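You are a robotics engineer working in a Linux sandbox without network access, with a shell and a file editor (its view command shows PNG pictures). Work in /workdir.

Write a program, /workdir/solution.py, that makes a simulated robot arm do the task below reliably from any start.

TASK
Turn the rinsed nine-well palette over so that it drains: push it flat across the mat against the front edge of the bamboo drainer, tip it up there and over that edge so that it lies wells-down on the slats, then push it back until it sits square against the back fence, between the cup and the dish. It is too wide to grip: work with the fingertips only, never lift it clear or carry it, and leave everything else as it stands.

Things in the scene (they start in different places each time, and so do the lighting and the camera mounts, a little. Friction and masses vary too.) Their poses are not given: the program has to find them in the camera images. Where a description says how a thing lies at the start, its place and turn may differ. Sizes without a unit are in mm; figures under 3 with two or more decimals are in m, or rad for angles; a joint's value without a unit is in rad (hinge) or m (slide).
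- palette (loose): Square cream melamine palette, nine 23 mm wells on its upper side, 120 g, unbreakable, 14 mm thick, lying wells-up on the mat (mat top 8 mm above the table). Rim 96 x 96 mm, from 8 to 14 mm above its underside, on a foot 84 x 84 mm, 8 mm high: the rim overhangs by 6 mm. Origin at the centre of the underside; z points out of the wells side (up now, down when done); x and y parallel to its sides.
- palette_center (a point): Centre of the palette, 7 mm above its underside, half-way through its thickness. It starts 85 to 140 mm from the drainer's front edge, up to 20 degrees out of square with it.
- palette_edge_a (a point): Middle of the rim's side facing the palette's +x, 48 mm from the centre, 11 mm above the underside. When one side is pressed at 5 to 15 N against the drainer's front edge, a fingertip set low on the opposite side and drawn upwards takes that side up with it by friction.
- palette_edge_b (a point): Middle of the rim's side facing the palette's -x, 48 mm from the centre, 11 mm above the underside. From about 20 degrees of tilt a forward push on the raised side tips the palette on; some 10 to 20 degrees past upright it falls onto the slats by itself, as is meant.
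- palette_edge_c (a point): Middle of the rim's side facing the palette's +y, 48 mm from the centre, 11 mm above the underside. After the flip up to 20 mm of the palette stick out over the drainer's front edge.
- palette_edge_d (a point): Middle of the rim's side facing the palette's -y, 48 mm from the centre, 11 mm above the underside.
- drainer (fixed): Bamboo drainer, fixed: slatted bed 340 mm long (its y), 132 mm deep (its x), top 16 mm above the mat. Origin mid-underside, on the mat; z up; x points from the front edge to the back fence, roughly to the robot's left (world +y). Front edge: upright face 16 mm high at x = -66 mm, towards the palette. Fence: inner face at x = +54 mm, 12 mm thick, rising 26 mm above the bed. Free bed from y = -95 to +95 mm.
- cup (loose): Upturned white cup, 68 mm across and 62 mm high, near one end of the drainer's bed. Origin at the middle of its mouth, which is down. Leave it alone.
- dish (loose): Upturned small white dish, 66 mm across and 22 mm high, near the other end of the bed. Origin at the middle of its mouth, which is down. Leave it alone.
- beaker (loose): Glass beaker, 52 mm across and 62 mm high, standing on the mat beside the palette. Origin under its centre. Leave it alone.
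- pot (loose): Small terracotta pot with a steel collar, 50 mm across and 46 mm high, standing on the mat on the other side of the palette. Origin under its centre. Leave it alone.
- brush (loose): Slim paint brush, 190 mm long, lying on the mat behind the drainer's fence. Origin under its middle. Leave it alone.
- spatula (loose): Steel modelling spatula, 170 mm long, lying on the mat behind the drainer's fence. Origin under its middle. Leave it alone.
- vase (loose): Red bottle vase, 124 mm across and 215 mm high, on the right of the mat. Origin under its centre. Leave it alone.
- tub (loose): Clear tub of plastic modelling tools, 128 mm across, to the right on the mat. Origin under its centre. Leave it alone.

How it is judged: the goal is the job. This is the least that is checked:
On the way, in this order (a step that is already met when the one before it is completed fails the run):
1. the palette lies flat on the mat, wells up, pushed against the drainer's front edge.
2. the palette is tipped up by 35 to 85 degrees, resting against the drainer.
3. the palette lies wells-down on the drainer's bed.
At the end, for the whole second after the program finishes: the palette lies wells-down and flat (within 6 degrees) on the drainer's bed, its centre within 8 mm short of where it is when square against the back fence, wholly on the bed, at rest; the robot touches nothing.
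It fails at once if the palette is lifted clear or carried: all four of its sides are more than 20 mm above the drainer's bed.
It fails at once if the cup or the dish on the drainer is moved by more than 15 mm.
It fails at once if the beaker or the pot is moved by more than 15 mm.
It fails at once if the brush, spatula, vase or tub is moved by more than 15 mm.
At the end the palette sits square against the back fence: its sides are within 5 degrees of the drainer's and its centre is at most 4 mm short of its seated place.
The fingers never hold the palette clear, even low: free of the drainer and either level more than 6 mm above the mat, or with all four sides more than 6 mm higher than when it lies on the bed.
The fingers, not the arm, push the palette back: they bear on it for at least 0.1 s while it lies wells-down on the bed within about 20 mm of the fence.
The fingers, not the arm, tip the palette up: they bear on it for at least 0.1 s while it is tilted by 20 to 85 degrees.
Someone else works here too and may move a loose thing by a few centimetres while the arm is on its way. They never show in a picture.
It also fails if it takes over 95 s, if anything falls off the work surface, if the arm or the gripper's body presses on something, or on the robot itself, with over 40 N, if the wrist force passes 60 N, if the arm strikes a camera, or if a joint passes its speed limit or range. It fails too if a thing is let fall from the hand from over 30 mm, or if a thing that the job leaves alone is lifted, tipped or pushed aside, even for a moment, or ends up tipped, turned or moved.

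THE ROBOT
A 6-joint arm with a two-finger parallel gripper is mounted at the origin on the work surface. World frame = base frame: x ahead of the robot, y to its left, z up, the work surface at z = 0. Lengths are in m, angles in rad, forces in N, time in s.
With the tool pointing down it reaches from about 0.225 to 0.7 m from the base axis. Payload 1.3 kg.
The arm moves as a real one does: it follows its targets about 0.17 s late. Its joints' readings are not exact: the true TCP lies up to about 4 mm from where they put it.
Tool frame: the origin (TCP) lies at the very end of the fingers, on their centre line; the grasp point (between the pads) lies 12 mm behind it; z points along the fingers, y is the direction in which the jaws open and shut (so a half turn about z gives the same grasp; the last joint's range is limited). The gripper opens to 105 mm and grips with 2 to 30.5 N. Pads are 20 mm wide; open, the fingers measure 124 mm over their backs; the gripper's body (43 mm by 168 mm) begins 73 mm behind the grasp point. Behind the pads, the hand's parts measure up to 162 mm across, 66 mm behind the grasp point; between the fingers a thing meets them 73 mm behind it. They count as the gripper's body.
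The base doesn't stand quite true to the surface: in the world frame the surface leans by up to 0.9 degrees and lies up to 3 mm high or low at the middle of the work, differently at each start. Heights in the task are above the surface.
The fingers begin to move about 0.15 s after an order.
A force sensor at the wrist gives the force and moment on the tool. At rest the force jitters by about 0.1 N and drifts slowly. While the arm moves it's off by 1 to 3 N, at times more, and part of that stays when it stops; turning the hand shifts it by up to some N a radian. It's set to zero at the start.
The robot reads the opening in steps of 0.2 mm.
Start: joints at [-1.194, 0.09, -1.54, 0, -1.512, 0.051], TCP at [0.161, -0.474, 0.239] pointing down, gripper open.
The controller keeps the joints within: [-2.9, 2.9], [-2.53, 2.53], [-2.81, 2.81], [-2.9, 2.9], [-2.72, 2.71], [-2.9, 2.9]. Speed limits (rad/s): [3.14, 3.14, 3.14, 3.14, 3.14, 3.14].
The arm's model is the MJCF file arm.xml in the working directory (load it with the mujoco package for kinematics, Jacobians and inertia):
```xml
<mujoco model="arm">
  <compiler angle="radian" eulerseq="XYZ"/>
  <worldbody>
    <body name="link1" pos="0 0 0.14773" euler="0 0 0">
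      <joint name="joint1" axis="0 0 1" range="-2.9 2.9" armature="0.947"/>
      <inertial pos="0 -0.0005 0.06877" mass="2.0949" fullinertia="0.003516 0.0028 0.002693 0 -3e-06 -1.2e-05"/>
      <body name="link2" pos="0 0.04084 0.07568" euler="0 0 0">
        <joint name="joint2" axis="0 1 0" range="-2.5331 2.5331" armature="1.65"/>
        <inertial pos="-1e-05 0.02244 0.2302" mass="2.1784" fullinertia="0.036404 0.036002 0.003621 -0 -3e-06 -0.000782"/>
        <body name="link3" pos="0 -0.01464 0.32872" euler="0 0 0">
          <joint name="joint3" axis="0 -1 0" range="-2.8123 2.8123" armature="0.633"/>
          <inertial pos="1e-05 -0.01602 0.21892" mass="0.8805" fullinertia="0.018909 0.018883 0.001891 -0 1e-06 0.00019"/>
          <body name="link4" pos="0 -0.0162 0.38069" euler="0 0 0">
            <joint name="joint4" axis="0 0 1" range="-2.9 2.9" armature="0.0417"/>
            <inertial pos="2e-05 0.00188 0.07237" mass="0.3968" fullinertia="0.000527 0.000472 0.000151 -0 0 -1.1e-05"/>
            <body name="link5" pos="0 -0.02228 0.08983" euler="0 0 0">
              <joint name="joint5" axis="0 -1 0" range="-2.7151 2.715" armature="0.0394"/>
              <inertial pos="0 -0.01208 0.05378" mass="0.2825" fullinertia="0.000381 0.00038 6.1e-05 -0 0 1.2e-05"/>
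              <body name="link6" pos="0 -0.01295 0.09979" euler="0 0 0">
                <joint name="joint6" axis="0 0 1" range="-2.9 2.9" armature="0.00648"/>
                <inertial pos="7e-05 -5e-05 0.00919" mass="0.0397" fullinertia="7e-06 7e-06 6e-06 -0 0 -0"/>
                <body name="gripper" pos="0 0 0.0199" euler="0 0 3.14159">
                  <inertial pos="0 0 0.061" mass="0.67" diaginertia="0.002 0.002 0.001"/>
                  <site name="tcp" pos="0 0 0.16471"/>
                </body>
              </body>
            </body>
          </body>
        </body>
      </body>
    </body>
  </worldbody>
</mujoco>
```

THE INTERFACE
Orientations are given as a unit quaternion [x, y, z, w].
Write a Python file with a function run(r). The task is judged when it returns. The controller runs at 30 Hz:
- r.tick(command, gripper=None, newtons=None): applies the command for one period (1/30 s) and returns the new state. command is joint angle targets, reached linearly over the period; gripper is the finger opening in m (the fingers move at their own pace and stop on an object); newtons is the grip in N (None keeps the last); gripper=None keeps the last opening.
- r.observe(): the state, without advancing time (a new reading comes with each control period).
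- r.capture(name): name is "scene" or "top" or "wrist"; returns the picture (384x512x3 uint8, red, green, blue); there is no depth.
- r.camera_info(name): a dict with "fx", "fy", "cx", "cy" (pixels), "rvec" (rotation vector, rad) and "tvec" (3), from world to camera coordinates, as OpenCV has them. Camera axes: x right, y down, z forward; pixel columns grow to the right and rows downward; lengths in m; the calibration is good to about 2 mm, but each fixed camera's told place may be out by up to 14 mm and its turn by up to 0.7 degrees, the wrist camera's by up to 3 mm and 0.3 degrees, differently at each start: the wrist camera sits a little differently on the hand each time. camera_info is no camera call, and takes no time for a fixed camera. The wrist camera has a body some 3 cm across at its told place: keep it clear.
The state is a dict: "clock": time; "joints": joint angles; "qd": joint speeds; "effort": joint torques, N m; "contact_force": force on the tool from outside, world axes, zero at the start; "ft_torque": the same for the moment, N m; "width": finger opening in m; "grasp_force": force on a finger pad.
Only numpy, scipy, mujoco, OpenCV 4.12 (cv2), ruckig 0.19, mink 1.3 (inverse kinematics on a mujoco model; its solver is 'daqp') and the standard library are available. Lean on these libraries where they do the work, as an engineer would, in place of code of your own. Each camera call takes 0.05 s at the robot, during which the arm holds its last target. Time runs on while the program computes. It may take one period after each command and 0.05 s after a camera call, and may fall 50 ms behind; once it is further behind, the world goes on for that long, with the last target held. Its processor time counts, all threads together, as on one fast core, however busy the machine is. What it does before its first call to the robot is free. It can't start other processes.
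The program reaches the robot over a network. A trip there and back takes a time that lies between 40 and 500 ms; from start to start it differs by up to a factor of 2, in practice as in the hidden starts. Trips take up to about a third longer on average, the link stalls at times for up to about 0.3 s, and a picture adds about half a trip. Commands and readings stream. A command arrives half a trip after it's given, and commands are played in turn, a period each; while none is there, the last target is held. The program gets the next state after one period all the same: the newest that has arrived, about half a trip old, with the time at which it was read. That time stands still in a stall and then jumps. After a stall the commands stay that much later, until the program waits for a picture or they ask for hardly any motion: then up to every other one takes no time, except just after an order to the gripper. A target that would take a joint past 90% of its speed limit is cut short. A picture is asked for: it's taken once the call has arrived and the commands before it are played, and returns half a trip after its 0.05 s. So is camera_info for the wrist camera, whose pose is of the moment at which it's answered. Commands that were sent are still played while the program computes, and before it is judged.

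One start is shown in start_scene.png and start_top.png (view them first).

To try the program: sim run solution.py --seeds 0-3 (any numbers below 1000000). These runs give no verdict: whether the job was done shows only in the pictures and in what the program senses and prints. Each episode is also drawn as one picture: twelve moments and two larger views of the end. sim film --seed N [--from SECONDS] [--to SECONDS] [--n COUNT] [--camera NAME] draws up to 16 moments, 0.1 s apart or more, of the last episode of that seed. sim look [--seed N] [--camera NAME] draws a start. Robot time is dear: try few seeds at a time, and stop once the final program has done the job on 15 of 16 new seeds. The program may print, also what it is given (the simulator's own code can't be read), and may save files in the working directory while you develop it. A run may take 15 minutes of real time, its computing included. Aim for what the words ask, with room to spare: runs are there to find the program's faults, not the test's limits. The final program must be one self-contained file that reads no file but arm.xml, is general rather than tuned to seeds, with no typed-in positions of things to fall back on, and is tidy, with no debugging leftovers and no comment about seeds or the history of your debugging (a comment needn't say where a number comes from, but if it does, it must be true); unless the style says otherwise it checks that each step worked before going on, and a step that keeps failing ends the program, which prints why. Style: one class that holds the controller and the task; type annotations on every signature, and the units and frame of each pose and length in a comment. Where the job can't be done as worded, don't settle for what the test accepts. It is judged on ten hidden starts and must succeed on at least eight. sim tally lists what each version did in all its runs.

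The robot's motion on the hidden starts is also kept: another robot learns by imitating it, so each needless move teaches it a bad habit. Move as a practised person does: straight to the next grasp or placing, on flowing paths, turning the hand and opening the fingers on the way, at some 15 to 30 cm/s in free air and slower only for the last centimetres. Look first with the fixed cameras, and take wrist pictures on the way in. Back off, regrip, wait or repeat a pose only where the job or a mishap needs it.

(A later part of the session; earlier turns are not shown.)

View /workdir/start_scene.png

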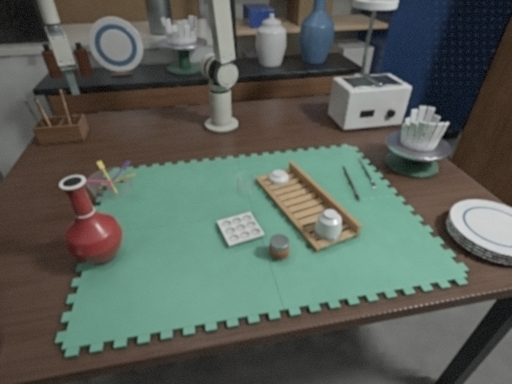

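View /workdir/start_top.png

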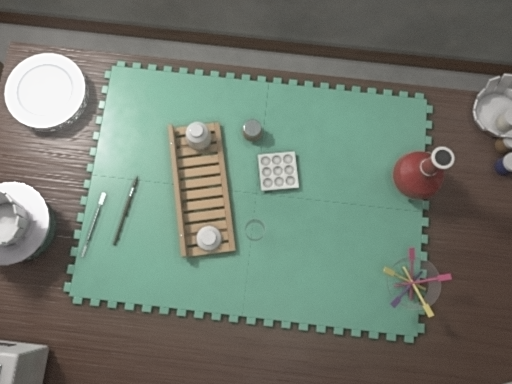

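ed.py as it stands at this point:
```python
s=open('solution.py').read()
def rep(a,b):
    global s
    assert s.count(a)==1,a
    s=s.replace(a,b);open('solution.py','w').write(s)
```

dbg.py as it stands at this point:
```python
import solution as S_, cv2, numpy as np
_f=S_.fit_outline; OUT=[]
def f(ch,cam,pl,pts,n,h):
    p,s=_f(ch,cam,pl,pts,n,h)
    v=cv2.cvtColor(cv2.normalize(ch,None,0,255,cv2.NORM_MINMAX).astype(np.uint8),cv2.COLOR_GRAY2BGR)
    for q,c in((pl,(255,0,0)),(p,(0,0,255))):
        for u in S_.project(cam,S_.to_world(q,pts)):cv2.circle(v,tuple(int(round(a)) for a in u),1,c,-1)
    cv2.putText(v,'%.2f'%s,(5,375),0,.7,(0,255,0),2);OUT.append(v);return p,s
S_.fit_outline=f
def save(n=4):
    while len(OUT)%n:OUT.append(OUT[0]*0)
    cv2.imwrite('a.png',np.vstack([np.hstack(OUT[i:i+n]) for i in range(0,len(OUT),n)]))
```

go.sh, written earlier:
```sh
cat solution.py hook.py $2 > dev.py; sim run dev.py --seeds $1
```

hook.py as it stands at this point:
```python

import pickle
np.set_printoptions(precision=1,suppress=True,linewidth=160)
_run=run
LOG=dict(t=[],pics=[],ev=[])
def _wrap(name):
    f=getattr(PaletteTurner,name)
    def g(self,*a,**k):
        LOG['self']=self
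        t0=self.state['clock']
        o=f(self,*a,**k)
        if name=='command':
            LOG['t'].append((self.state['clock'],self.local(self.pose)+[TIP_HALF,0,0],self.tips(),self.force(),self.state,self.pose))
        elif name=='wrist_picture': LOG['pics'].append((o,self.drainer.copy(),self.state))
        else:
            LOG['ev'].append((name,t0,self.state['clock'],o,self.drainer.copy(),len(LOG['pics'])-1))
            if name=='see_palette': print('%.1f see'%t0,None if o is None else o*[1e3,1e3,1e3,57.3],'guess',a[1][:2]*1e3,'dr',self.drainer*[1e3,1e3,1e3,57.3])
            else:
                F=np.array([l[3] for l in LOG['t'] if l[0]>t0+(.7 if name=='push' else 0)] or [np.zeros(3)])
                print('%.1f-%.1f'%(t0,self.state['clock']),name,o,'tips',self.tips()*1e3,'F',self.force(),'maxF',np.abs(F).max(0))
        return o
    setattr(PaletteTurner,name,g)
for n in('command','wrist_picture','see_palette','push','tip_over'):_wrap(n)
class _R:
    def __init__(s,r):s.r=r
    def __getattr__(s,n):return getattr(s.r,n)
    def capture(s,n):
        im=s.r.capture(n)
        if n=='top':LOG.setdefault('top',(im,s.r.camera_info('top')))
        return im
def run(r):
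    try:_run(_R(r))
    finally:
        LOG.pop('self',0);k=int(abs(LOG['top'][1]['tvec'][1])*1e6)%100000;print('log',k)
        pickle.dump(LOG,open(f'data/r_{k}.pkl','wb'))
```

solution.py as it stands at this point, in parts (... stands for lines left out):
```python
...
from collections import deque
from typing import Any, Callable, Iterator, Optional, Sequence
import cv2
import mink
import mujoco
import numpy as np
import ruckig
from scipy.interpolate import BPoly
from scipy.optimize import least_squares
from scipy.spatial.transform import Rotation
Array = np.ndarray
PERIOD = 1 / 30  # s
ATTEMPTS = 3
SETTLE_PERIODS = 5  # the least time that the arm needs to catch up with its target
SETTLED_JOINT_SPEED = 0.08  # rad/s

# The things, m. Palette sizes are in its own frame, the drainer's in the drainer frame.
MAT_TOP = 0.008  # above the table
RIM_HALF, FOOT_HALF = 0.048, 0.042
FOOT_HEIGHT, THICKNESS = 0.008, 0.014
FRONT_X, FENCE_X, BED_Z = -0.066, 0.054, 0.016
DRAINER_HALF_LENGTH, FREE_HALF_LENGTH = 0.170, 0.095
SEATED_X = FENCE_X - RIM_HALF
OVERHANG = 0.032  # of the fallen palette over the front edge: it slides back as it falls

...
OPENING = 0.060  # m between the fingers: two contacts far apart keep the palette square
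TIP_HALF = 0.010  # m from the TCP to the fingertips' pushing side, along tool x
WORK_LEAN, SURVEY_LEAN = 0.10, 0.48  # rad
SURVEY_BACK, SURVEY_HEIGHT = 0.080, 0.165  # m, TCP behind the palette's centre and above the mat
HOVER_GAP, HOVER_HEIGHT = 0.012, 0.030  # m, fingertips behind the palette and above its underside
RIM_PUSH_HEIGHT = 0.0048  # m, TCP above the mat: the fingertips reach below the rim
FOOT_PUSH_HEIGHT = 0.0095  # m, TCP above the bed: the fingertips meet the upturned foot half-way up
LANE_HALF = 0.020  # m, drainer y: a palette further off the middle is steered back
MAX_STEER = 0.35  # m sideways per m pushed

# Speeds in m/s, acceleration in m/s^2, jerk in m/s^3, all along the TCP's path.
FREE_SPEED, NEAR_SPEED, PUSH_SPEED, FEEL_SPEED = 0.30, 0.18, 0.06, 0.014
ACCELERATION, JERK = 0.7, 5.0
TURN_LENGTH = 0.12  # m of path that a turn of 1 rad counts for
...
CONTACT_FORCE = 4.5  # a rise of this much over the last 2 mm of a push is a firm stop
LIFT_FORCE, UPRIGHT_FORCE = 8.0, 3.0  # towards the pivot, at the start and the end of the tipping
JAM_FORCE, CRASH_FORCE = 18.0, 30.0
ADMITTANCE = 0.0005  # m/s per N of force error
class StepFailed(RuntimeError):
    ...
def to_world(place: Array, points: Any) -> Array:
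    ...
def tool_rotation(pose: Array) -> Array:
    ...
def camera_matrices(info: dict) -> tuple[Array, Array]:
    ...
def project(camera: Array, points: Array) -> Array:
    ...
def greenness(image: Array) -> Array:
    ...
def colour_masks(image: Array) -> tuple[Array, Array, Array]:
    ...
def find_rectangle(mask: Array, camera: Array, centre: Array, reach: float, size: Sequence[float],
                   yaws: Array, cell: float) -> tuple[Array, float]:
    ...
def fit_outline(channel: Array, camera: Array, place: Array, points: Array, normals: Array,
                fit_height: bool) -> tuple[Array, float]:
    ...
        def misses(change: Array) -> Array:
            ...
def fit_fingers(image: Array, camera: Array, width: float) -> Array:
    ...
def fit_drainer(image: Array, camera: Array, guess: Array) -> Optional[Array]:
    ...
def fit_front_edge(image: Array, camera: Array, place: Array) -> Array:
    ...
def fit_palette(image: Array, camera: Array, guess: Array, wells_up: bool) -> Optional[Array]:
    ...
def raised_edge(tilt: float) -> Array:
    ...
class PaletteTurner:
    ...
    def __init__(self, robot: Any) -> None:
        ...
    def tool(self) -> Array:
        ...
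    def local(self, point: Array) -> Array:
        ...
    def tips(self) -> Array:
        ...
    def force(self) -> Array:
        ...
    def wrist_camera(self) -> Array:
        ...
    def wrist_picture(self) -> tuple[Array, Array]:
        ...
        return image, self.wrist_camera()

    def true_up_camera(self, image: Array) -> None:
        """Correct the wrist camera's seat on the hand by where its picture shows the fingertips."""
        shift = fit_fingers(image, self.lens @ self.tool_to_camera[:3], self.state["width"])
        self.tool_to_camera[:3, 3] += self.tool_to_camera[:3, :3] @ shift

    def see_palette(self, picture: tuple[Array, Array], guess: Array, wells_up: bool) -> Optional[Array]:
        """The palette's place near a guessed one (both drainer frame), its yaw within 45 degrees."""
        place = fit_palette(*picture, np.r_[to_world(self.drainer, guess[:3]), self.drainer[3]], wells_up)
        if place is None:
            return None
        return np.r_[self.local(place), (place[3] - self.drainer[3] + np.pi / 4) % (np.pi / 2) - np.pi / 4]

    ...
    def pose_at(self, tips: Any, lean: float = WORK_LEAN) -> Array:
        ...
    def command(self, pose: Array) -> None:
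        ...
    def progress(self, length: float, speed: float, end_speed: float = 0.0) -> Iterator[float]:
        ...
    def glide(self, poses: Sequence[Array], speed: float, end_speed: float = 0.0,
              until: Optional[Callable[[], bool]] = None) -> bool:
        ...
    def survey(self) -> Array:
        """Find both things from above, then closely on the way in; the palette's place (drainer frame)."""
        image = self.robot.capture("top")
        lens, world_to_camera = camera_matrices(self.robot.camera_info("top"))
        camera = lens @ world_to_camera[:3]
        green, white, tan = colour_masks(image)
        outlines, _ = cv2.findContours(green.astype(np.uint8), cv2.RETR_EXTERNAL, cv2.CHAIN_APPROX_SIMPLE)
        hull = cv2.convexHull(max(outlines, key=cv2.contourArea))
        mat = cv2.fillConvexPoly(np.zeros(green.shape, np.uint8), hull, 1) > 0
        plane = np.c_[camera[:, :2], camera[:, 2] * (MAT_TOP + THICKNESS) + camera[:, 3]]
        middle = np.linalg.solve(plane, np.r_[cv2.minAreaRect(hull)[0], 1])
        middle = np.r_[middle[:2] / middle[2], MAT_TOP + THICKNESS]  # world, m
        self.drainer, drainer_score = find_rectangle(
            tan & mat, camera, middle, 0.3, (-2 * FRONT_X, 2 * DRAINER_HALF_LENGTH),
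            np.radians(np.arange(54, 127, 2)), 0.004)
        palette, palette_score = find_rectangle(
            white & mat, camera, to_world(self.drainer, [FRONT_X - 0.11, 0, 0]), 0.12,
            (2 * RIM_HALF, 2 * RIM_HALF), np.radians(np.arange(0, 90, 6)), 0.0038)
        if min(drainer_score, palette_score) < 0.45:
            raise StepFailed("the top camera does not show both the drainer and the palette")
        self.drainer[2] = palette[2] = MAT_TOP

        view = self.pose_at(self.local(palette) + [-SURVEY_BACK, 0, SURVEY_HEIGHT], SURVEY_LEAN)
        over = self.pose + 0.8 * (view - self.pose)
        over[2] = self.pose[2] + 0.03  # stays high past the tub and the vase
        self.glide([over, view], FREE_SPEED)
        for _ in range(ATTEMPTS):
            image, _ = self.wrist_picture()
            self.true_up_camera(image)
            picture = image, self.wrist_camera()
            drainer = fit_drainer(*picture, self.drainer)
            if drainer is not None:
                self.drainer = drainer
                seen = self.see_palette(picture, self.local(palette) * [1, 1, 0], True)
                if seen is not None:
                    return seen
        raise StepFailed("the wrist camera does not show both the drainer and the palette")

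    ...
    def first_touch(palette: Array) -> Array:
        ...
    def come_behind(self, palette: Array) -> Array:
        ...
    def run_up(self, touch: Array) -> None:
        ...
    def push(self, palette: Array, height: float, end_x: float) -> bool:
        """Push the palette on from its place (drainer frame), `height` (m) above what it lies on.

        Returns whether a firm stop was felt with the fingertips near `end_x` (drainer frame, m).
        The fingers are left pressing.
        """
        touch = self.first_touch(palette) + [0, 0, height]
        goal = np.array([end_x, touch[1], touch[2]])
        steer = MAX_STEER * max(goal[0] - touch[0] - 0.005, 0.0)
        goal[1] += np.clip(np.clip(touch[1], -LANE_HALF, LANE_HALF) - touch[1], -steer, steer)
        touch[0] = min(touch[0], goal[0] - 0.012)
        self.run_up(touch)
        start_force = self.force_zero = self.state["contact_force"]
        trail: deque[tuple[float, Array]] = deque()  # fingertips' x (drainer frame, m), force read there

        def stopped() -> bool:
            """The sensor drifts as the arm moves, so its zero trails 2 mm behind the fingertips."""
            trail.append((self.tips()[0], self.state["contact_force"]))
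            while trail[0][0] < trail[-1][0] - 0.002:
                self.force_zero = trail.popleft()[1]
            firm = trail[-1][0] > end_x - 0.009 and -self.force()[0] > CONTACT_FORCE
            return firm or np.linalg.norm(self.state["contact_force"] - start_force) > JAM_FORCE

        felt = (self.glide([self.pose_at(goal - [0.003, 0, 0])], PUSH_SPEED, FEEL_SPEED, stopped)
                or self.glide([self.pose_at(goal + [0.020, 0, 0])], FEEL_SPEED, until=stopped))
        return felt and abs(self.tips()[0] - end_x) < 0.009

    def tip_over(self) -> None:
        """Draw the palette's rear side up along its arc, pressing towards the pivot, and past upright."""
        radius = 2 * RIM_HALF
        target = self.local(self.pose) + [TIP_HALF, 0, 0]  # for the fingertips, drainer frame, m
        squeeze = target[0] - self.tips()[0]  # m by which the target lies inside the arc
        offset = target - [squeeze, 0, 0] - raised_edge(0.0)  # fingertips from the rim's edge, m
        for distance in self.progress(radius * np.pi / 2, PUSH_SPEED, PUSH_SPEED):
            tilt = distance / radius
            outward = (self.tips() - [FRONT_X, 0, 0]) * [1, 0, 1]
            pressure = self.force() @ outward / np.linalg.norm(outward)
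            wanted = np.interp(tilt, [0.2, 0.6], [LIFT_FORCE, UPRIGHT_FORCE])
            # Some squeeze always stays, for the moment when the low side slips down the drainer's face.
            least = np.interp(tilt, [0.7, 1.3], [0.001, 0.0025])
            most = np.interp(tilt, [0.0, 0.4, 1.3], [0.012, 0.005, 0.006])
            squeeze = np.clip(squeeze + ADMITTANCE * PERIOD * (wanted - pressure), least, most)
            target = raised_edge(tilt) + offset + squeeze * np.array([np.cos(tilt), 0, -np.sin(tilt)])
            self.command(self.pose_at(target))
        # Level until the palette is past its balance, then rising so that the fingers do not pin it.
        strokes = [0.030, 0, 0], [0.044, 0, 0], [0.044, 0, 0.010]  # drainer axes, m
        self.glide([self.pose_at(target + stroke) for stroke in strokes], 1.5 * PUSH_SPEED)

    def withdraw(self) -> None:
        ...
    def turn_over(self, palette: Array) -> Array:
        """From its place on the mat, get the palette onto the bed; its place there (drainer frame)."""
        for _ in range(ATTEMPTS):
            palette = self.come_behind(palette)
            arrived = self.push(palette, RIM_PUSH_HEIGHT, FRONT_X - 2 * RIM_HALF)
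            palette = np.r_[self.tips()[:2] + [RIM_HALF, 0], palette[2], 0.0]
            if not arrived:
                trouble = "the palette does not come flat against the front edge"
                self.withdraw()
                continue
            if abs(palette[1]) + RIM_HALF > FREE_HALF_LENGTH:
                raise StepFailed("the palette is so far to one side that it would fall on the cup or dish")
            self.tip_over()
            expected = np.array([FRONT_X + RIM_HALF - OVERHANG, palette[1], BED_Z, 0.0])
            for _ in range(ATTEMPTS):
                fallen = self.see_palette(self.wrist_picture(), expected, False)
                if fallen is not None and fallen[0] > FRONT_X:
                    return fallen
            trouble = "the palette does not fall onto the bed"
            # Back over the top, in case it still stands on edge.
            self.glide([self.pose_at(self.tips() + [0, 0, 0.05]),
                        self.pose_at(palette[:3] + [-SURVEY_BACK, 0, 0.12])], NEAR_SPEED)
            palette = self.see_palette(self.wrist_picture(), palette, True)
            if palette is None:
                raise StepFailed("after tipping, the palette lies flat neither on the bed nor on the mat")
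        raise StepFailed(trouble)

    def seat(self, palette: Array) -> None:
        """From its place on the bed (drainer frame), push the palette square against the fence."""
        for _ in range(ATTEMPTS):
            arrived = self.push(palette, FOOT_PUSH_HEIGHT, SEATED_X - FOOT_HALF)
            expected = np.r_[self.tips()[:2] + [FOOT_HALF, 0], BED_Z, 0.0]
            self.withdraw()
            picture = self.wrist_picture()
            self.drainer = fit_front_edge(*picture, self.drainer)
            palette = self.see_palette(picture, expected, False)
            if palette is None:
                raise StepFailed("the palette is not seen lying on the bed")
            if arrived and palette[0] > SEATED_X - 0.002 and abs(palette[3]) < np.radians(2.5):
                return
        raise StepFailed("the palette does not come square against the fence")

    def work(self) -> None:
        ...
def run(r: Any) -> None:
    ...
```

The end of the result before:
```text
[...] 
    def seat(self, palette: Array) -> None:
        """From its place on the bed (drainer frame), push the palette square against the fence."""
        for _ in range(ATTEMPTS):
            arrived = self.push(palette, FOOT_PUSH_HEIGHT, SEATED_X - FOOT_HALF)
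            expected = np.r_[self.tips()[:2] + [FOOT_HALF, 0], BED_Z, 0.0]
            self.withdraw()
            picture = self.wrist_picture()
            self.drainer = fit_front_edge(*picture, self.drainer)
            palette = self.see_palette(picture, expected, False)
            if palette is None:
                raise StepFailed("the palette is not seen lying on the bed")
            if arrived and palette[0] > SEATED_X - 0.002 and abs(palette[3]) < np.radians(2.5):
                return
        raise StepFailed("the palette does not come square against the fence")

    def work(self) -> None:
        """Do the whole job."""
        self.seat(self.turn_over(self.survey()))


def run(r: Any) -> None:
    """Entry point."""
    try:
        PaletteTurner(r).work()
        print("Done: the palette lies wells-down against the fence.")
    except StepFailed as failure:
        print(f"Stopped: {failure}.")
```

```bash
cd /workdir; python - <<'E'
from ed import rep
rep("LANE_HALF = 0.020","LANE_HALF = 0.028")
rep("abs(self.tips()[0] - end_x) < 0.009","abs(self.tips()[0] - end_x) < 0.007")
rep("arrived = self.push(palette, FOOT","self.push(palette, FOOT")
rep("if arrived and palette[0]","if palette[0]")
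rep("self.pose_at(target + stroke) for stroke in strokes","self.pose_at(target + offset) for offset in stroke")
rep("strokes = [0.030","stroke = [0.030")
rep("for offset in stroke]","for point in stroke]");rep("target + offset) for point","target + point) for point")
E
mkdir -p old; mv data/r_* old/; md5sum solution.py; sh go.sh 100-107 | grep -v drawn | sed 's/ dr \[.*//; s/  peaks.*limit)//'
```

```text
8101a896fa1845f58c7bf94282869579  solution.py
seed 100: ran (15.87 s)
: {'wrist_N': 13.99, 'joint_speed': 0.27}
  printed:
    3.5 see [-151.9    2.7   -1.3   17.2] guess [-173.2   -1.8]
    5.0 see [-154.7    1.5    0.7   16.8] guess [-151.9    2.7]
    5.0-6.9 push True tips [-162.4  -12.7    5.4] F [-5.   1.   1.3] maxF [5.  1.4 1.3]
    6.9-10.2 tip_over None tips [-36.5 -11.8  92.1] F [ 0.6  1.4 -1.1] maxF [13.3  3.8  6.2]
    10.6 see [-51.9 -10.7  16.    0.8] guess [-50.  -12.7]
    10.6-13.4 push True tips [-37.2 -11.6  25.3] F [-4.9  0.   2.4] maxF [4.9 2.5 2.4]
    14.5 see [  5.6 -11.9  16.   -0.4] guess [  4.8 -11.6]
    Done: the palette lies wells-down against the fence.
    log 69238
seed 101: ran (17.44 s)
: {'wrist_N': 13.47, 'joint_speed': 0.36}
  printed:
    3.6 see [-189.2   22.4    0.1   -5.7] guess [-193.1   20.6]
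    5.3 see [-190.4   21.9    1.3   -5.8] guess [-189.2   22.4]
    5.3-7.9 push True tips [-161.4   27.1    6.1] F [-5.5  1.3  0.1] maxF [5.5 2.  2.1]
    7.9-11.2 tip_over None tips [-59.1  25.9  92.1] F [-0.8 -0.2 -0.1] maxF [11.8  2.8  5.6]
    11.9 see [-49.8  24.2  16.    0.4] guess [-50.   27.1]
    11.9-14.8 push True tips [-36.2  24.1  25.4] F [-5.1  1.5  1. ] maxF [4.9 2.8 2.2]
    16.1 see [ 5.8 24.3 16.   0.3] guess [ 5.8 24.1]
    Done: the palette lies wells-down against the fence.
    log 52680
seed 102: ran (16.96 s)
: {'wrist_N': 19.63, 'joint_speed': 0.29}
  printed:
    3.6 see [-167.5   -2.8   -1.1    2.9] guess [-157.3  -18.6]
    5.3 see [-168.8   -3.1   -1.     2.8] guess [-167.5   -2.8]
    5.3-7.5 push True tips [-160.9   -5.2    3.5] F [-5.   0.2  1.1] maxF [5.  1.8 2.3]
    7.5-10.8 tip_over None tips [-37.1  -4.7  89.5] F [ 0.7 -1.3 -0.5] maxF [17.   4.7 10.1]
    11.2 see [-49.2  -6.5  16.    0.4] guess [-50.   -5.2]
    11.2-14.3 push True tips [-35.9  -7.1  25.6] F [-4.9  1.2  1.7] maxF [4.9 1.6 2.1]
    15.6 see [ 5.7 -7.6 16.   0. ] guess [ 6.1 -7.1]
    Done: the palette lies wells-down against the fence.
    log 86954
seed 103: ran (16.99 s)
: {'wrist_N': 15.76, 'joint_speed': 0.4}
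  printed:
    3.4 see [-157.4  -19.    -0.4    6.2] guess [-135.7  -27.7]
    5.0 see [-158.5  -19.8    0.8    6. ] guess [-157.4  -19. ]
    5.0-7.5 push True tips [-158.3  -24.5    5.7] F [-4.9  0.9 -0.8] maxF [4.9 1.4 1.2]
    7.5-10.8 tip_over None tips [-47.9 -25.2  91.1] F [1.4 0.5 1. ] maxF [16.1  2.4  5.5]
    11.3 see [-49.7 -23.8  16.   -0.5] guess [-50.  -24.5]
    11.3-14.4 push True tips [-33.1 -23.2  25.5] F [-4.5  1.2  0.3] maxF [4.  2.7 2.1]
    15.6 see [  6.2 -23.5  16.   -0. ] guess [  8.9 -23.2]
    Done: the palette lies wells-down against the fence.
    log 49338
seed 104: ran (16.47 s)
: {'wrist_N': 14.52, 'joint_speed': 0.4}
  printed:
    3.2 see [-184.9   10.2   -0.8   -3.1] guess [-180.5   22.4]
    4.8 see [-186.3    9.9   -0.2   -3.2] guess [-184.9   10.2]
    4.8-7.2 push True tips [-161.7   12.2    4.7] F [-4.7 -0.6 -0.6] maxF [4.7 1.5 2.9]
    7.2-10.6 tip_over None tips [-38.9  12.1  92. ] F [ 1.8 -1.4 -0.2] maxF [12.5  4.1  7. ]
    11.0 see [-50.4  10.5  16.    0.4] guess [-50.   12.2]
    11.0-13.9 push True tips [-36.6   9.9  25.4] F [-5.1 -0.7  0.3] maxF [5.1 2.8 1.7]
    15.1 see [ 5.6  9.9 16.  -0.2] guess [5.4 9.9]
    Done: the palette lies wells-down against the fence.
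    log 57093
seed 105: ran (16.84 s)
: {'wrist_N': 14.14, 'joint_speed': 0.31}
  printed:
    3.6 see [-184.   -15.2   -0.6    1.3] guess [-167.6  -32.4]
    5.2 see [-185.2  -15.4   -0.6    1.1] guess [-184.   -15.2]
    5.2-7.5 push True tips [-161.9  -16.1    4.2] F [-5.3  1.4  1.2] maxF [5.3 1.8 2.1]
    7.5-10.9 tip_over None tips [-42.5 -16.3  90.1] F [ 0.3 -0.5 -0.6] maxF [13.1  3.   6.7]
    11.4 see [-49.5 -16.2  16.   -0.1] guess [-50.  -16.1]
    11.4-14.3 push True tips [-36.7 -16.1  25.4] F [-5.7  2.8  2.9] maxF [5.7 2.8 2.9]
    15.5 see [  5.3 -17.5  16.    0.3] guess [  5.3 -16.1]
    Done: the palette lies wells-down against the fence.
    log 81683
seed 106: ran (16.82 s)
: {'wrist_N': 14.06, 'joint_speed': 0.31}
  printed:
    4.1 see [-152.5  -19.5   -1.6  -12. ] guess [-167.4  -21.7]
    5.7 see [-154.2  -20.6   -1.3  -12.1] guess [-152.5  -19.5]
    5.7-7.5 push True tips [-163.7  -10.7    3.5] F [-4.9 -0.5 -0.4] maxF [4.9 1.9 1.5]
    7.5-10.9 tip_over None tips [-41.5 -11.2  91.5] F [-1.  -0.9 -0.1] maxF [12.6  3.5  6.9]
    11.3 see [-49.5 -15.   16.    0.4] guess [-50.  -10.7]
    11.3-14.2 push True tips [-38.6 -15.4  25.2] F [-4.9  0.7  0.2] maxF [4.9 1.9 2.5]
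    15.4 see [  5.9 -16.   16.   -0.2] guess [  3.4 -15.4]
    Done: the palette lies wells-down against the fence.
    log 70219
seed 107: ran (16.04 s)
: {'wrist_N': 12.98, 'joint_speed': 0.41}
  printed:
    3.3 see [-179.1  -23.4   -2.2   20.2] guess [-194.7  -22. ]
    4.8 see [-181.6  -25.     0.2   19.9] guess [-179.1  -23.4]
    4.8-7.2 push True tips [-163.   -28.2    5.5] F [-5.1 -0.   0.3] maxF [5.1 2.  1.7]
    7.2-10.5 tip_over None tips [-35.8 -28.3  93.2] F [1.4 0.2 0.9] maxF [11.   2.5  8.8]
    10.9 see [-49.3 -27.4  16.    1.3] guess [-50.  -28.2]
    10.9-13.6 push True tips [-37.6 -28.2  25.7] F [-4.6 -0.7 -0.7] maxF [4.6 2.4 1.6]
    14.7 see [  5.5 -27.7  16.   -0.4] guess [  4.4 -28.2]
    Done: the palette lies wells-down against the fence.
    log 58964
8 run
```

```bash
cd /workdir; md5sum solution.py; grep -q top_end hook.py || sed -i "s/^    try:_run(_R(r))/    try:_run(_R(r));LOG['top_end']=r.capture('top')/" hook.py; sh go.sh 108-115 | grep -v drawn | sed 's/ dr \[.*//; s/  peaks.*limit)//'
cat > chk.py <<'E'
import pickle,glob
from solution import *
o=[];w=[]
for f in sorted(glob.glob('data/r_*')):
    L=pickle.load(open(f,'rb'));w.append(L['pics'][-1][0][0][:240])
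    if 'top_end' in L:o.append((L['top'][0]//2+L['top_end']//2)[60:340])
g=lambda o:np.vstack([np.hstack(o[i:i+4]) for i in range(0,len(o)-3,4)])
cv2.imwrite('a.png',np.vstack([g(w),g(o)])[...,::-1])
E
python chk.py
```

View /workdir/a.png

```text
8101a896fa1845f58c7bf94282869579  solution.py
seed 108: ran (16.67 s)
: {'wrist_N': 15.94, 'joint_speed': 0.41}
  printed:
    3.1 see [-191.8  -22.2   -2.2   16.3] guess [-200.9  -25.6]
    4.6 see [-193.7  -23.4   -1.4   16.1] guess [-191.8  -22.2]
    4.6-7.3 push True tips [-161.8  -28.4    3.7] F [-5.  -1.5  0.1] maxF [5.  1.8 2. ]
    7.3-10.6 tip_over None tips [-42.4 -28.4  91.6] F [ 1.5 -1.1 -0. ] maxF [13.2  4.8  8.3]
    11.0 see [-49.6 -29.4  16.    0.4] guess [-50.  -28.4]
    11.0-14.0 push True tips [-36.7 -27.1  24.4] F [-4.9  0.2  0.4] maxF [4.8 2.8 2.7]
    15.1 see [  5.5 -27.4  16.   -0.1] guess [  5.3 -27.1]
    Done: the palette lies wells-down against the fence.
    log 88861
seed 109: ran (16.58 s)
: {'wrist_N': 16.51, 'joint_speed': 0.33}
  printed:
    3.4 see [-172.1  -15.2   -0.     0.1] guess [-191.9  -14.8]
    4.9 see [-174.9  -15.8    1.3   -0. ] guess [-172.1  -15.2]
    4.9-7.0 push True tips [-162.3  -14.8    5.5] F [-4.9  1.3  1.3] maxF [4.9 1.8 1.5]
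    7.0-10.4 tip_over None tips [-43.9 -15.7  91.3] F [ 0.2 -0.9 -0.5] maxF [14.   2.9  6. ]
    10.8 see [-51.6 -15.5  16.   -0.1] guess [-50.  -14.8]
    10.8-13.8 push True tips [-36.9 -15.6  25.4] F [-5.3  1.4  2.8] maxF [5.3 2.  2.8]
    15.0 see [  6.  -17.5  16.    0.2] guess [  5.1 -15.6]
    Done: the palette lies wells-down against the fence.
    log 58362
seed 110: ran (17.74 s)
: {'wrist_N': 16.03, 'joint_speed': 0.34}
  printed:
    3.7 see [-192.    19.6   -1.2    8. ] guess [-193.2   41.8]
    5.3 see [-193.6   18.7   -0.7    7.8] guess [-192.    19.6]
    5.3-7.9 push True tips [-161.6   12.3    4.1] F [-4.7  0.9  0.6] maxF [5.  1.5 1.4]
    7.9-11.3 tip_over None tips [-41.7  12.3  90.3] F [ 1.1 -1.1 -0.1] maxF [14.8  3.   7.4]
    11.8 see [-50.4  13.5  16.   -0.2] guess [-50.   12.3]
    11.8-14.8 push True tips [-36.6  13.6  25.4] F [-5.2  2.8  2.7] maxF [5.2 2.8 2.7]
    16.1 see [ 5.6 11.8 16.   0.2] guess [ 5.4 13.6]
    Done: the palette lies wells-down against the fence.
    log 54445
seed 111: ran (16.94 s)
: {'wrist_N': 10.78, 'joint_speed': 0.44}
  printed:
    3.6 see [-162.   -20.4   -1.7   19.1] guess [-181.8  -20. ]
    5.3 see [-164.   -21.4    0.5   19. ] guess [-162.   -20.4]
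    5.3-7.6 push True tips [-160.7  -28.     5.6] F [-5.1 -0.1 -0.6] maxF [5.1 1.4 1.7]
    7.6-10.9 tip_over None tips [-40.6 -27.7  89.2] F [0.5 0.7 0. ] maxF [10.7  3.7  3.9]
    11.3 see [-48.8 -26.   16.    0.5] guess [-50. -28.]
    11.3-14.3 push True tips [-35.1 -26.5  25.7] F [-4.7  0.7 -0.3] maxF [4.7 1.4 1.9]
    15.4 see [  5.7 -26.4  16.   -0.2] guess [  6.9 -26.5]
    Done: the palette lies wells-down against the fence.
    log 80334
seed 112: ran (16.98 s)
: {'wrist_N': 15.94, 'joint_speed': 0.32}
  printed:
    3.4 see [-201.4    0.2    0.1   -9.7] guess [-186.2   -3.2]
    4.9 see [-203.5   -0.4    0.8   -9.8] guess [-201.4    0.2]
    4.9-7.6 push True tips [-162.1    7.8    5.5] F [-5.   1.6  1. ] maxF [5.  1.6 1.8]
    7.6-10.9 tip_over None tips [-37.    8.8  91.3] F [ 0.   0.6 -0.8] maxF [14.8  3.9  5.6]
    11.3 see [-51.6   7.9  16.   -0.1] guess [-50.    7.8]
    11.3-14.2 push True tips [-36.8   8.   25.4] F [-5.   1.6  2.5] maxF [5.  1.8 2.5]
    15.4 see [ 6.1  7.4 16.   0.4] guess [5.2 8. ]
    Done: the palette lies wells-down against the fence.
    log 61616
seed 113: ran (16.21 s)
: {'wrist_N': 13.24, 'joint_speed': 0.44}
  printed:
    3.2 see [-182.    23.5   -0.9  -12.8] guess [-178.2   10.2]
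    4.7 see [-183.4   23.5   -0.5  -12.9] guess [-182.    23.5]
    4.7-7.0 push True tips [-163.5   27.6    4.7] F [-5.2  0.6 -0.3] maxF [5.2 1.9 1.8]
    7.0-10.4 tip_over None tips [-38.5  28.2  90.5] F [0.5 0.5 0.5] maxF [12.1  2.8  6.7]
    10.8 see [-51.2  25.2  16.    0.6] guess [-50.   27.6]
    10.8-13.5 push True tips [-38.4  24.3  25.8] F [-4.9 -1.   0.1] maxF [4.9 1.9 2.3]
    14.6 see [ 5.3 24.6 16.  -0.5] guess [ 3.6 24.3]
    Done: the palette lies wells-down against the fence.
    log 91131
seed 114: ran (27.42 s)
: {'wrist_N': 14.07, 'joint_speed': 0.4}
  printed:
    3.4 see [-167.9   11.    -6.6    0. ] guess [-185.3   23.6]
    5.0 see [-170.1   10.6   -5.6    0. ] guess [-167.9   11. ]
    5.0-7.3 push True tips [-158.7   10.9   -0.9] F [-5.2  1.  -0.1] maxF [5.2 1.7 0.9]
    7.3-10.7 tip_over None tips [-36.6  10.5  85.4] F [0.9 0.6 0.1] maxF [14.3  2.6  4.8]
    11.1 see [-43.6   9.3  16.    1.1] guess [-50.   10.9]
    11.1-15.0 push False tips [-19.5   8.3  26.2] F [ 0.1 -0.2  0.7] maxF [1.9 2.4 2.2]
    16.2 see [-38.5  10.3  16.    1.5] guess [22.5  8.3]
    16.2-19.9 push False tips [-19.5   9.   26.1] F [-0.6  0.2 -0.4] maxF [2.5 1.9 2.6]
    21.1 see [-32.   10.2  16.    1.8] guess [22.5  9. ]
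    21.1-24.6 push False tips [-19.6   8.9  25.7] F [-0.1 -0.4 -0.3] maxF [1.8 2.5 2. ]
    25.8 see [-32.   10.2  16.    1.9] guess [22.4  8.9]
    Stopped: the palette does not come square against the fence.
    log 47780
seed 115: ran (17.52 s)
: {'wrist_N': 11.35, 'joint_speed': 0.32}
  printed:
    3.9 see [-206.3  -22.3   -1.7   -3.1] guess [-206.1  -17.7]
    5.5 see [-208.2  -23.3   -0.6   -3.2] guess [-206.3  -22.3]
    5.5-8.1 push True tips [-163.4  -20.9    4.4] F [-4.9 -0.6 -0.1] maxF [4.9 1.4 1.9]
    8.1-11.5 tip_over None tips [-40.6 -20.7  90.1] F [0.  0.8 1. ] maxF [10.8  3.1  5.3]
    11.9 see [-50.4 -22.   16.    1. ] guess [-50.  -20.9]
    11.9-14.7 push True tips [-38.  -21.7  24.5] F [-5.6 -0.6  0.7] maxF [5.6 1.8 2.1]
    15.9 see [  5.1 -21.3  16.   -0.6] guess [  4.  -21.7]
    Done: the palette lies wells-down against the fence.
    log 46115
8 run
```

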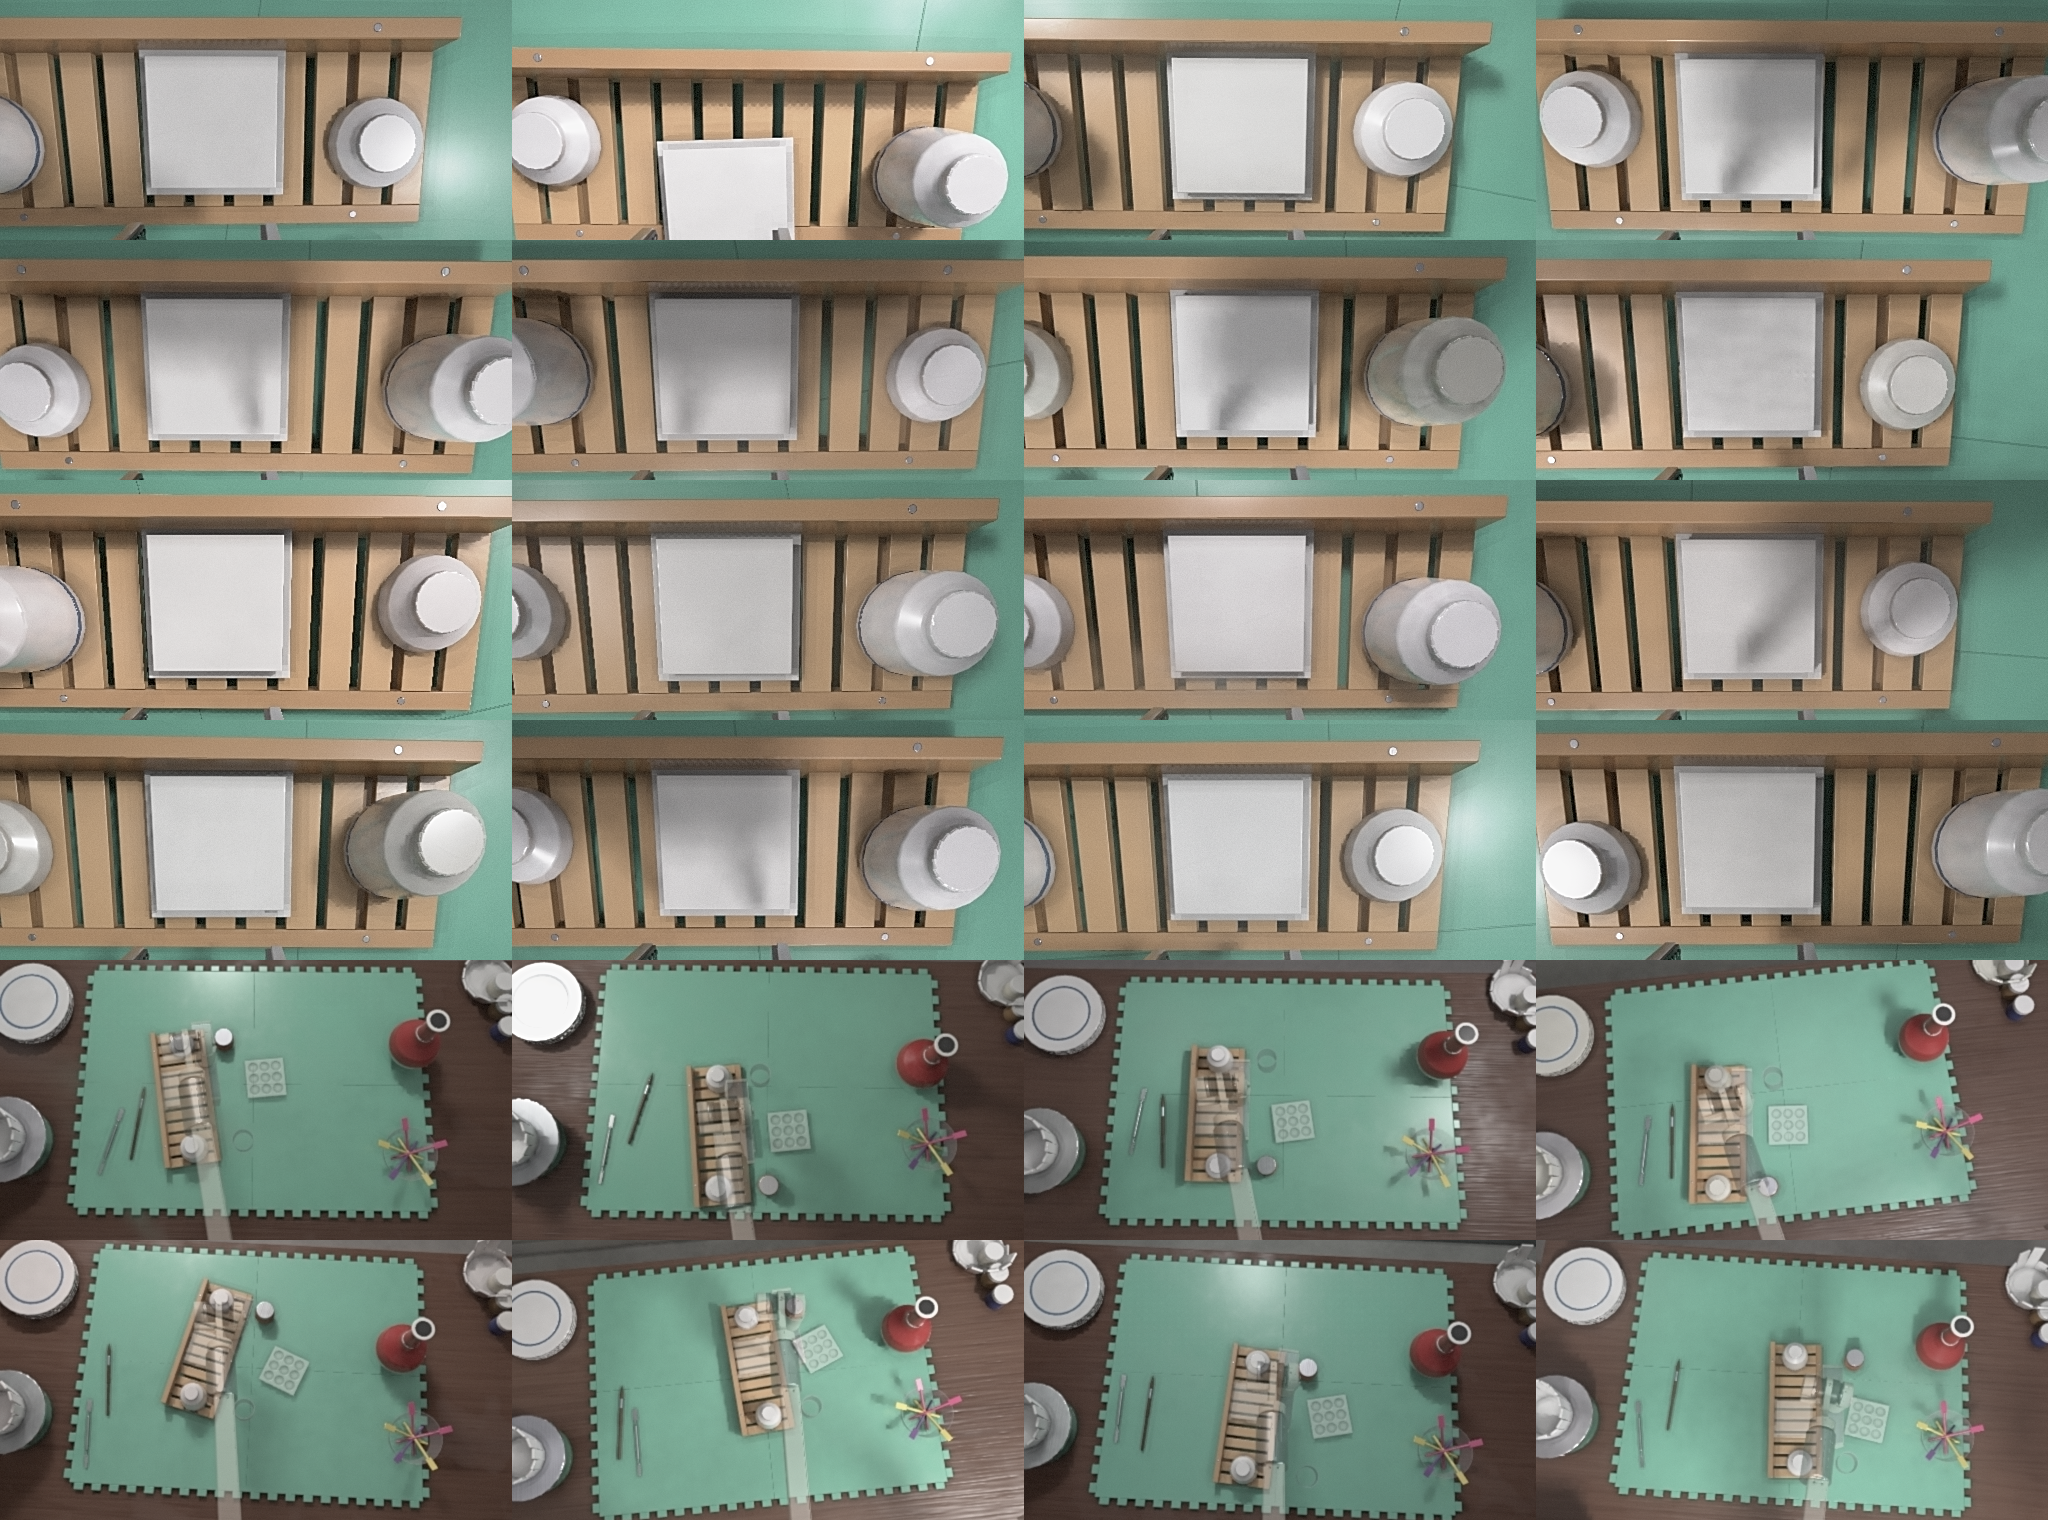

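```bash
cd /workdir; cp solution.py old/v15of16.py; cat > d114.py <<'E'
import dbg,pickle
from solution import *
for k in (47780,49338):
    L=pickle.load(open(f'data/r_{k}.pkl','rb'));(im,cam),D,_=L['pics'][0];dbg.OUT.append(im[...,::-1]);print(D,fit_drainer(im,cam,D))
dbg.OUT[:]=[cv2.resize(o[:250],None,fx=2,fy=2) for o in dbg.OUT];dbg.save(2)
E
python d114.py
```

View /workdir/a.png

```text
[0.46155404 0.12274098 0.008      1.67551608] [0.46706966 0.14306412 0.00300298 1.68135621]
[0.48471569 0.04298725 0.008      1.74532925] [0.48154533 0.0223566  0.00453707 1.754607  ]
```

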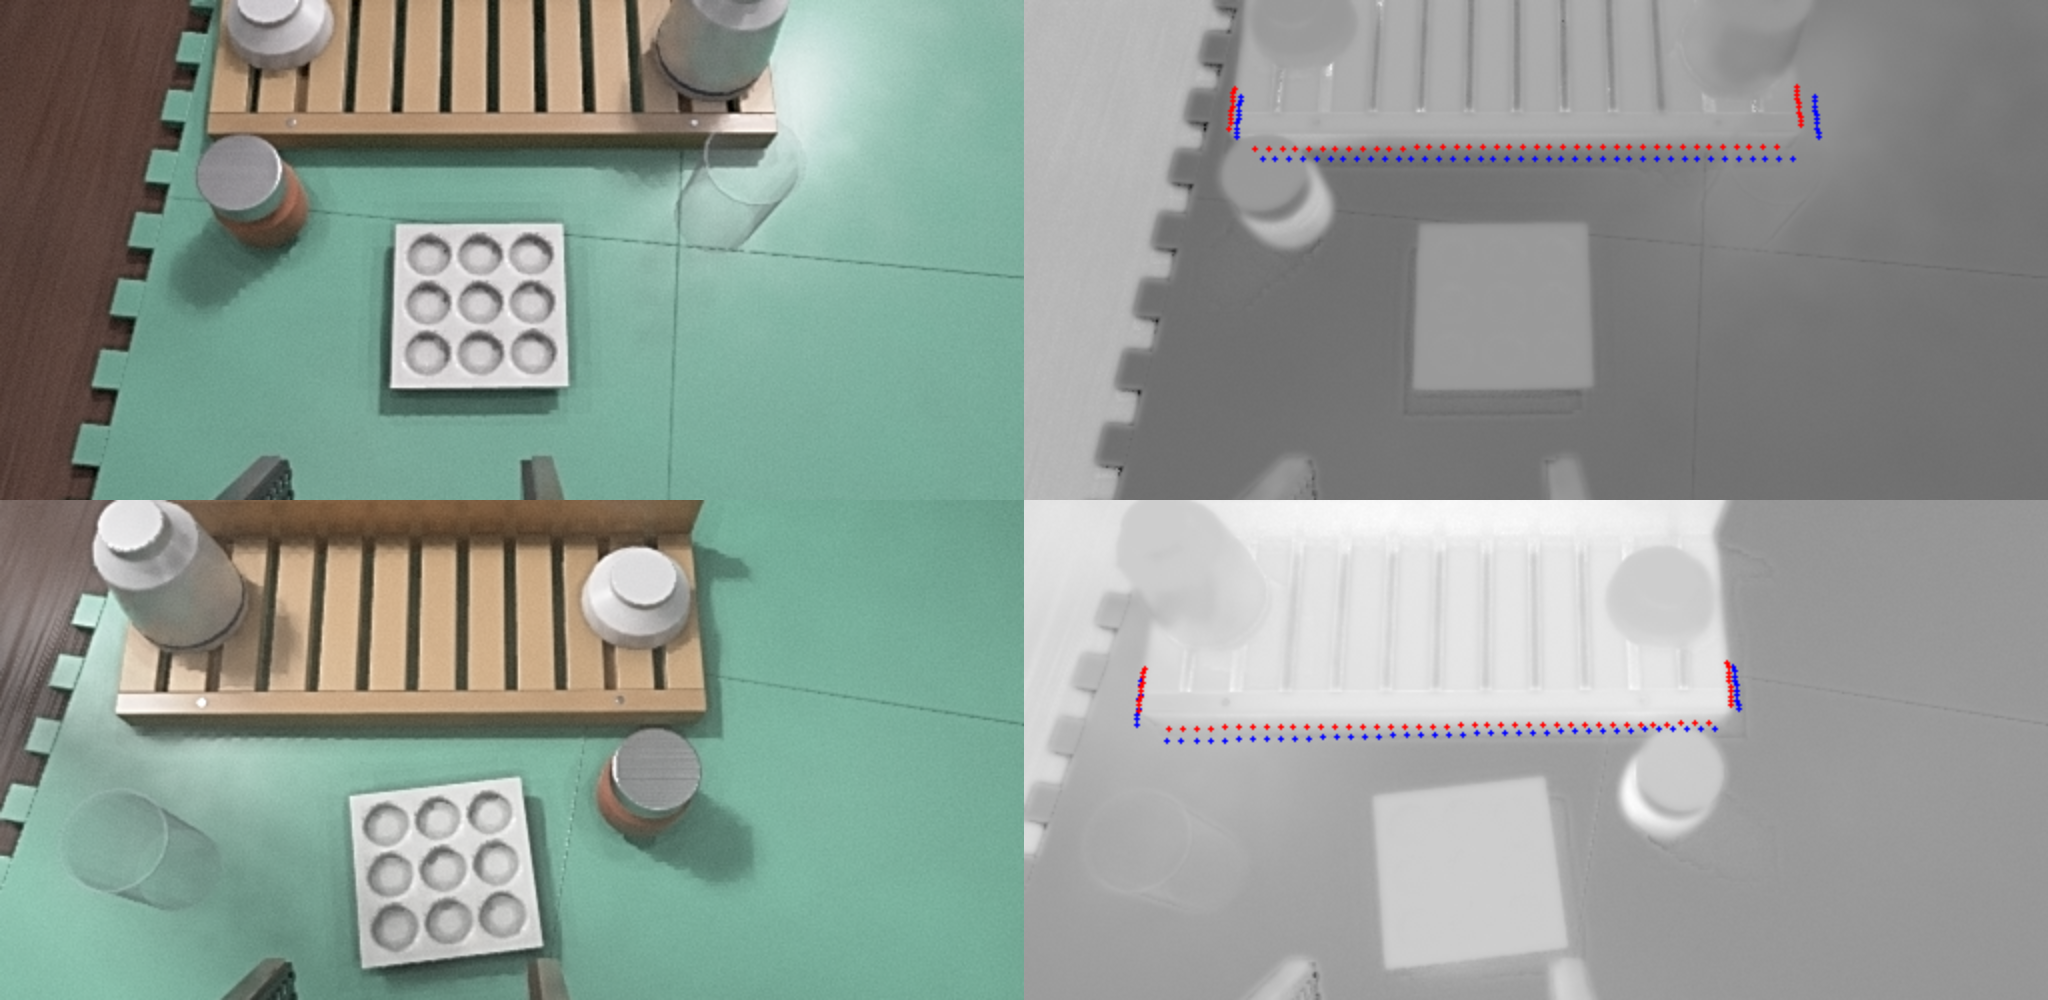

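```bash
cd /workdir; python - <<'E'
from ed import rep
rep("""            palette = self.come_behind(palette)
""","""            palette = self.come_behind(palette)
            # Both stand on the mat, and the close view of the palette gives the surer height.
            excess = palette[2] - np.clip(palette[2], -MAT_RISE, MAT_RISE)  # m
            self.drainer[2] += excess
            palette[2] -= excess
""")
rep("RIM_HALF, FOOT_HALF =","MAT_RISE = 0.0015  # allowed for the mat's lean between the palette and the drainer\nRIM_HALF, FOOT_HALF =")
import pickle,glob
print(sorted(round(float([e for e in pickle.load(open(f,'rb'))['ev'] if e[0]=='see_palette'][1][3][2])*1e3,2) for f in glob.glob('data/r_*')))
E
sim run solution.py --seeds 114; cp "$(ls -t pics/film_*_114.png | head -1)" a.png; sim tally; grep -n -i "seed\|pickle\|open(" solution.py
```

View /workdir/a.png

```text
[-5.63, -1.36, -1.29, -0.96, -0.71, -0.6, -0.59, -0.46, -0.22, 0.24, 0.52, 0.66, 0.78, 0.84, 1.3, 1.33]
seed 114: ran (16.72 s)
  peaks (forces smoothed over 0.04 s; joint_speed as a share of its limit): {'wrist_N': 14.07, 'joint_speed': 0.4}
  printed:
    Done: the palette lies wells-down against the fence.
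seed 114 drawn, picture: /workdir/pics/film_51_114.png
1 run
versions 1-4: 14 runs
version 5, dev.py: 2 runs, on seeds 2-3; peak wrist force 22 N, highest fall 3 mm, largest shift of a thing to be left alone 0 mm
version 6, dev.py: 8 runs, on seeds 4-11; peak wrist force 29 N, highest fall 3 mm, largest shift of a thing to be left alone 0 mm
version 7, dev.py: 2 runs, on seeds 8-9; peak wrist force 54 N, highest fall 3 mm, largest shift of a thing to be left alone 0 mm
version 8, dev.py: 1 runs, on seeds 4; peak wrist force 18 N, highest fall 9 mm, largest shift of a thing to be left alone 0 mm
version 9, dev.py: 2 runs, on seeds 4,6; peak wrist force 62 N, highest fall 0 mm, largest shift of a thing to be left alone 0 mm
version 10, dev.py: 1 runs, on seeds 9; peak wrist force 12 N, highest fall 3 mm, largest shift of a thing to be left alone 0 mm
version 11, dev.py: 2 runs, on seeds 4,6; peak wrist force 20 N, highest fall 3 mm, largest shift of a thing to be left alone 0 mm
version 12, dev.py: 1 runs, on seeds 9; peak wrist force 14 N, highest fall 3 mm, largest shift of a thing to be left alone 0 mm
version 13, dev.py: 1 runs, on seeds 5; peak wrist force 18 N, highest fall 8 mm, largest shift of a thing to be left alone 0 mm
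version 14, dev.py: 8 runs, on seeds 100-107; peak wrist force 20 N, highest fall 4 mm, largest shift of a thing to be left alone 0 mm
version 15, dev.py: 8 runs, on seeds 108-115; peak wrist force 16 N, highest fall 4 mm, largest shift of a thing to be left alone 0 mm
version 16, solution.py as it stands: 1 runs, on seeds 114; peak wrist force 14 N, highest fall 4 mm, largest shift of a thing to be left alone 0 mm
```

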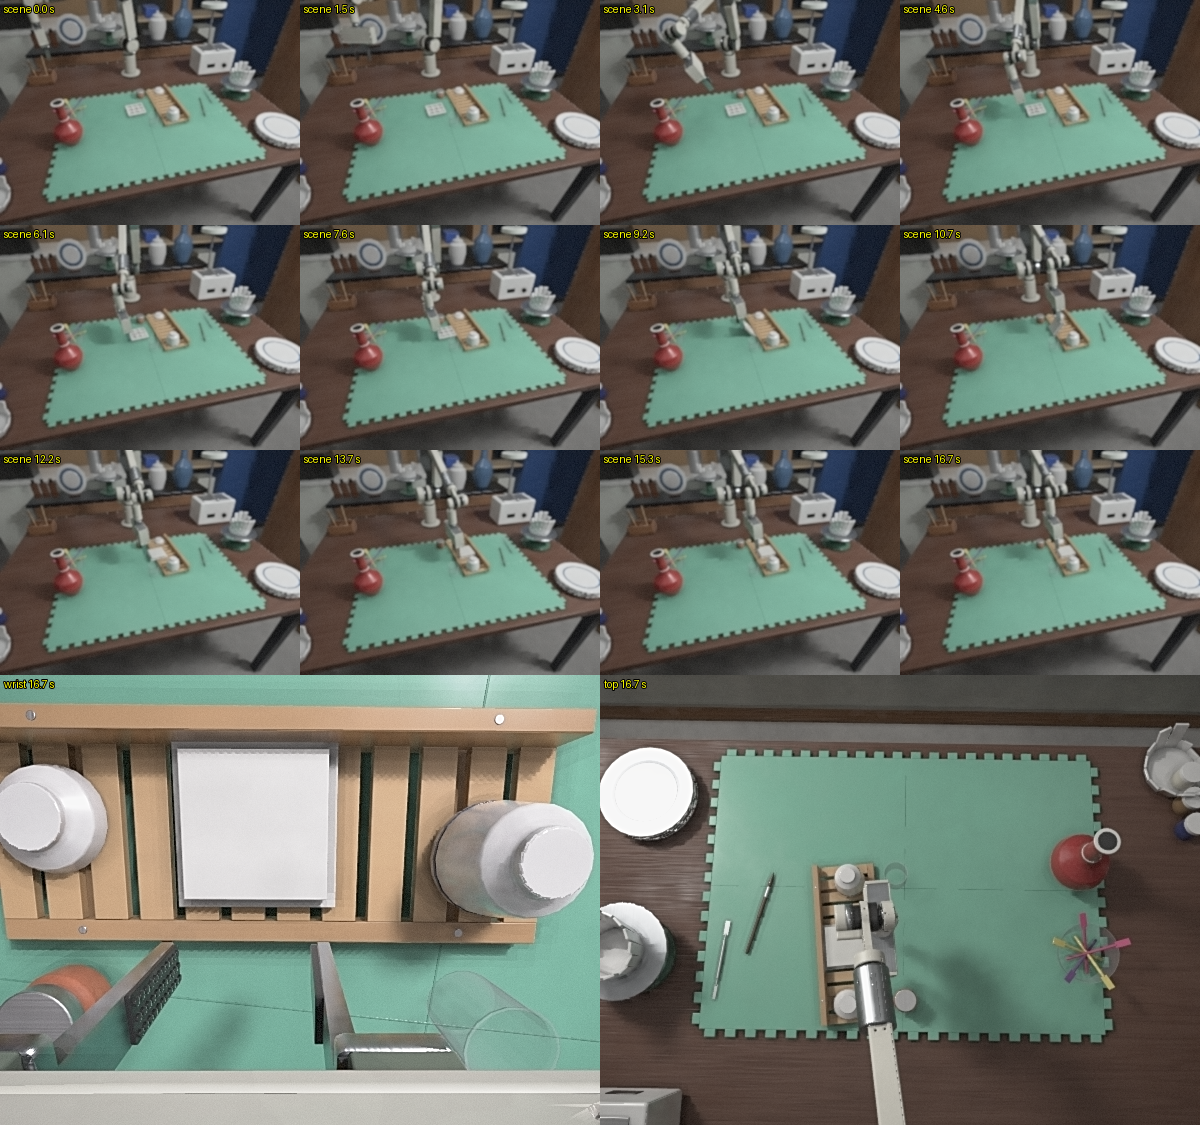

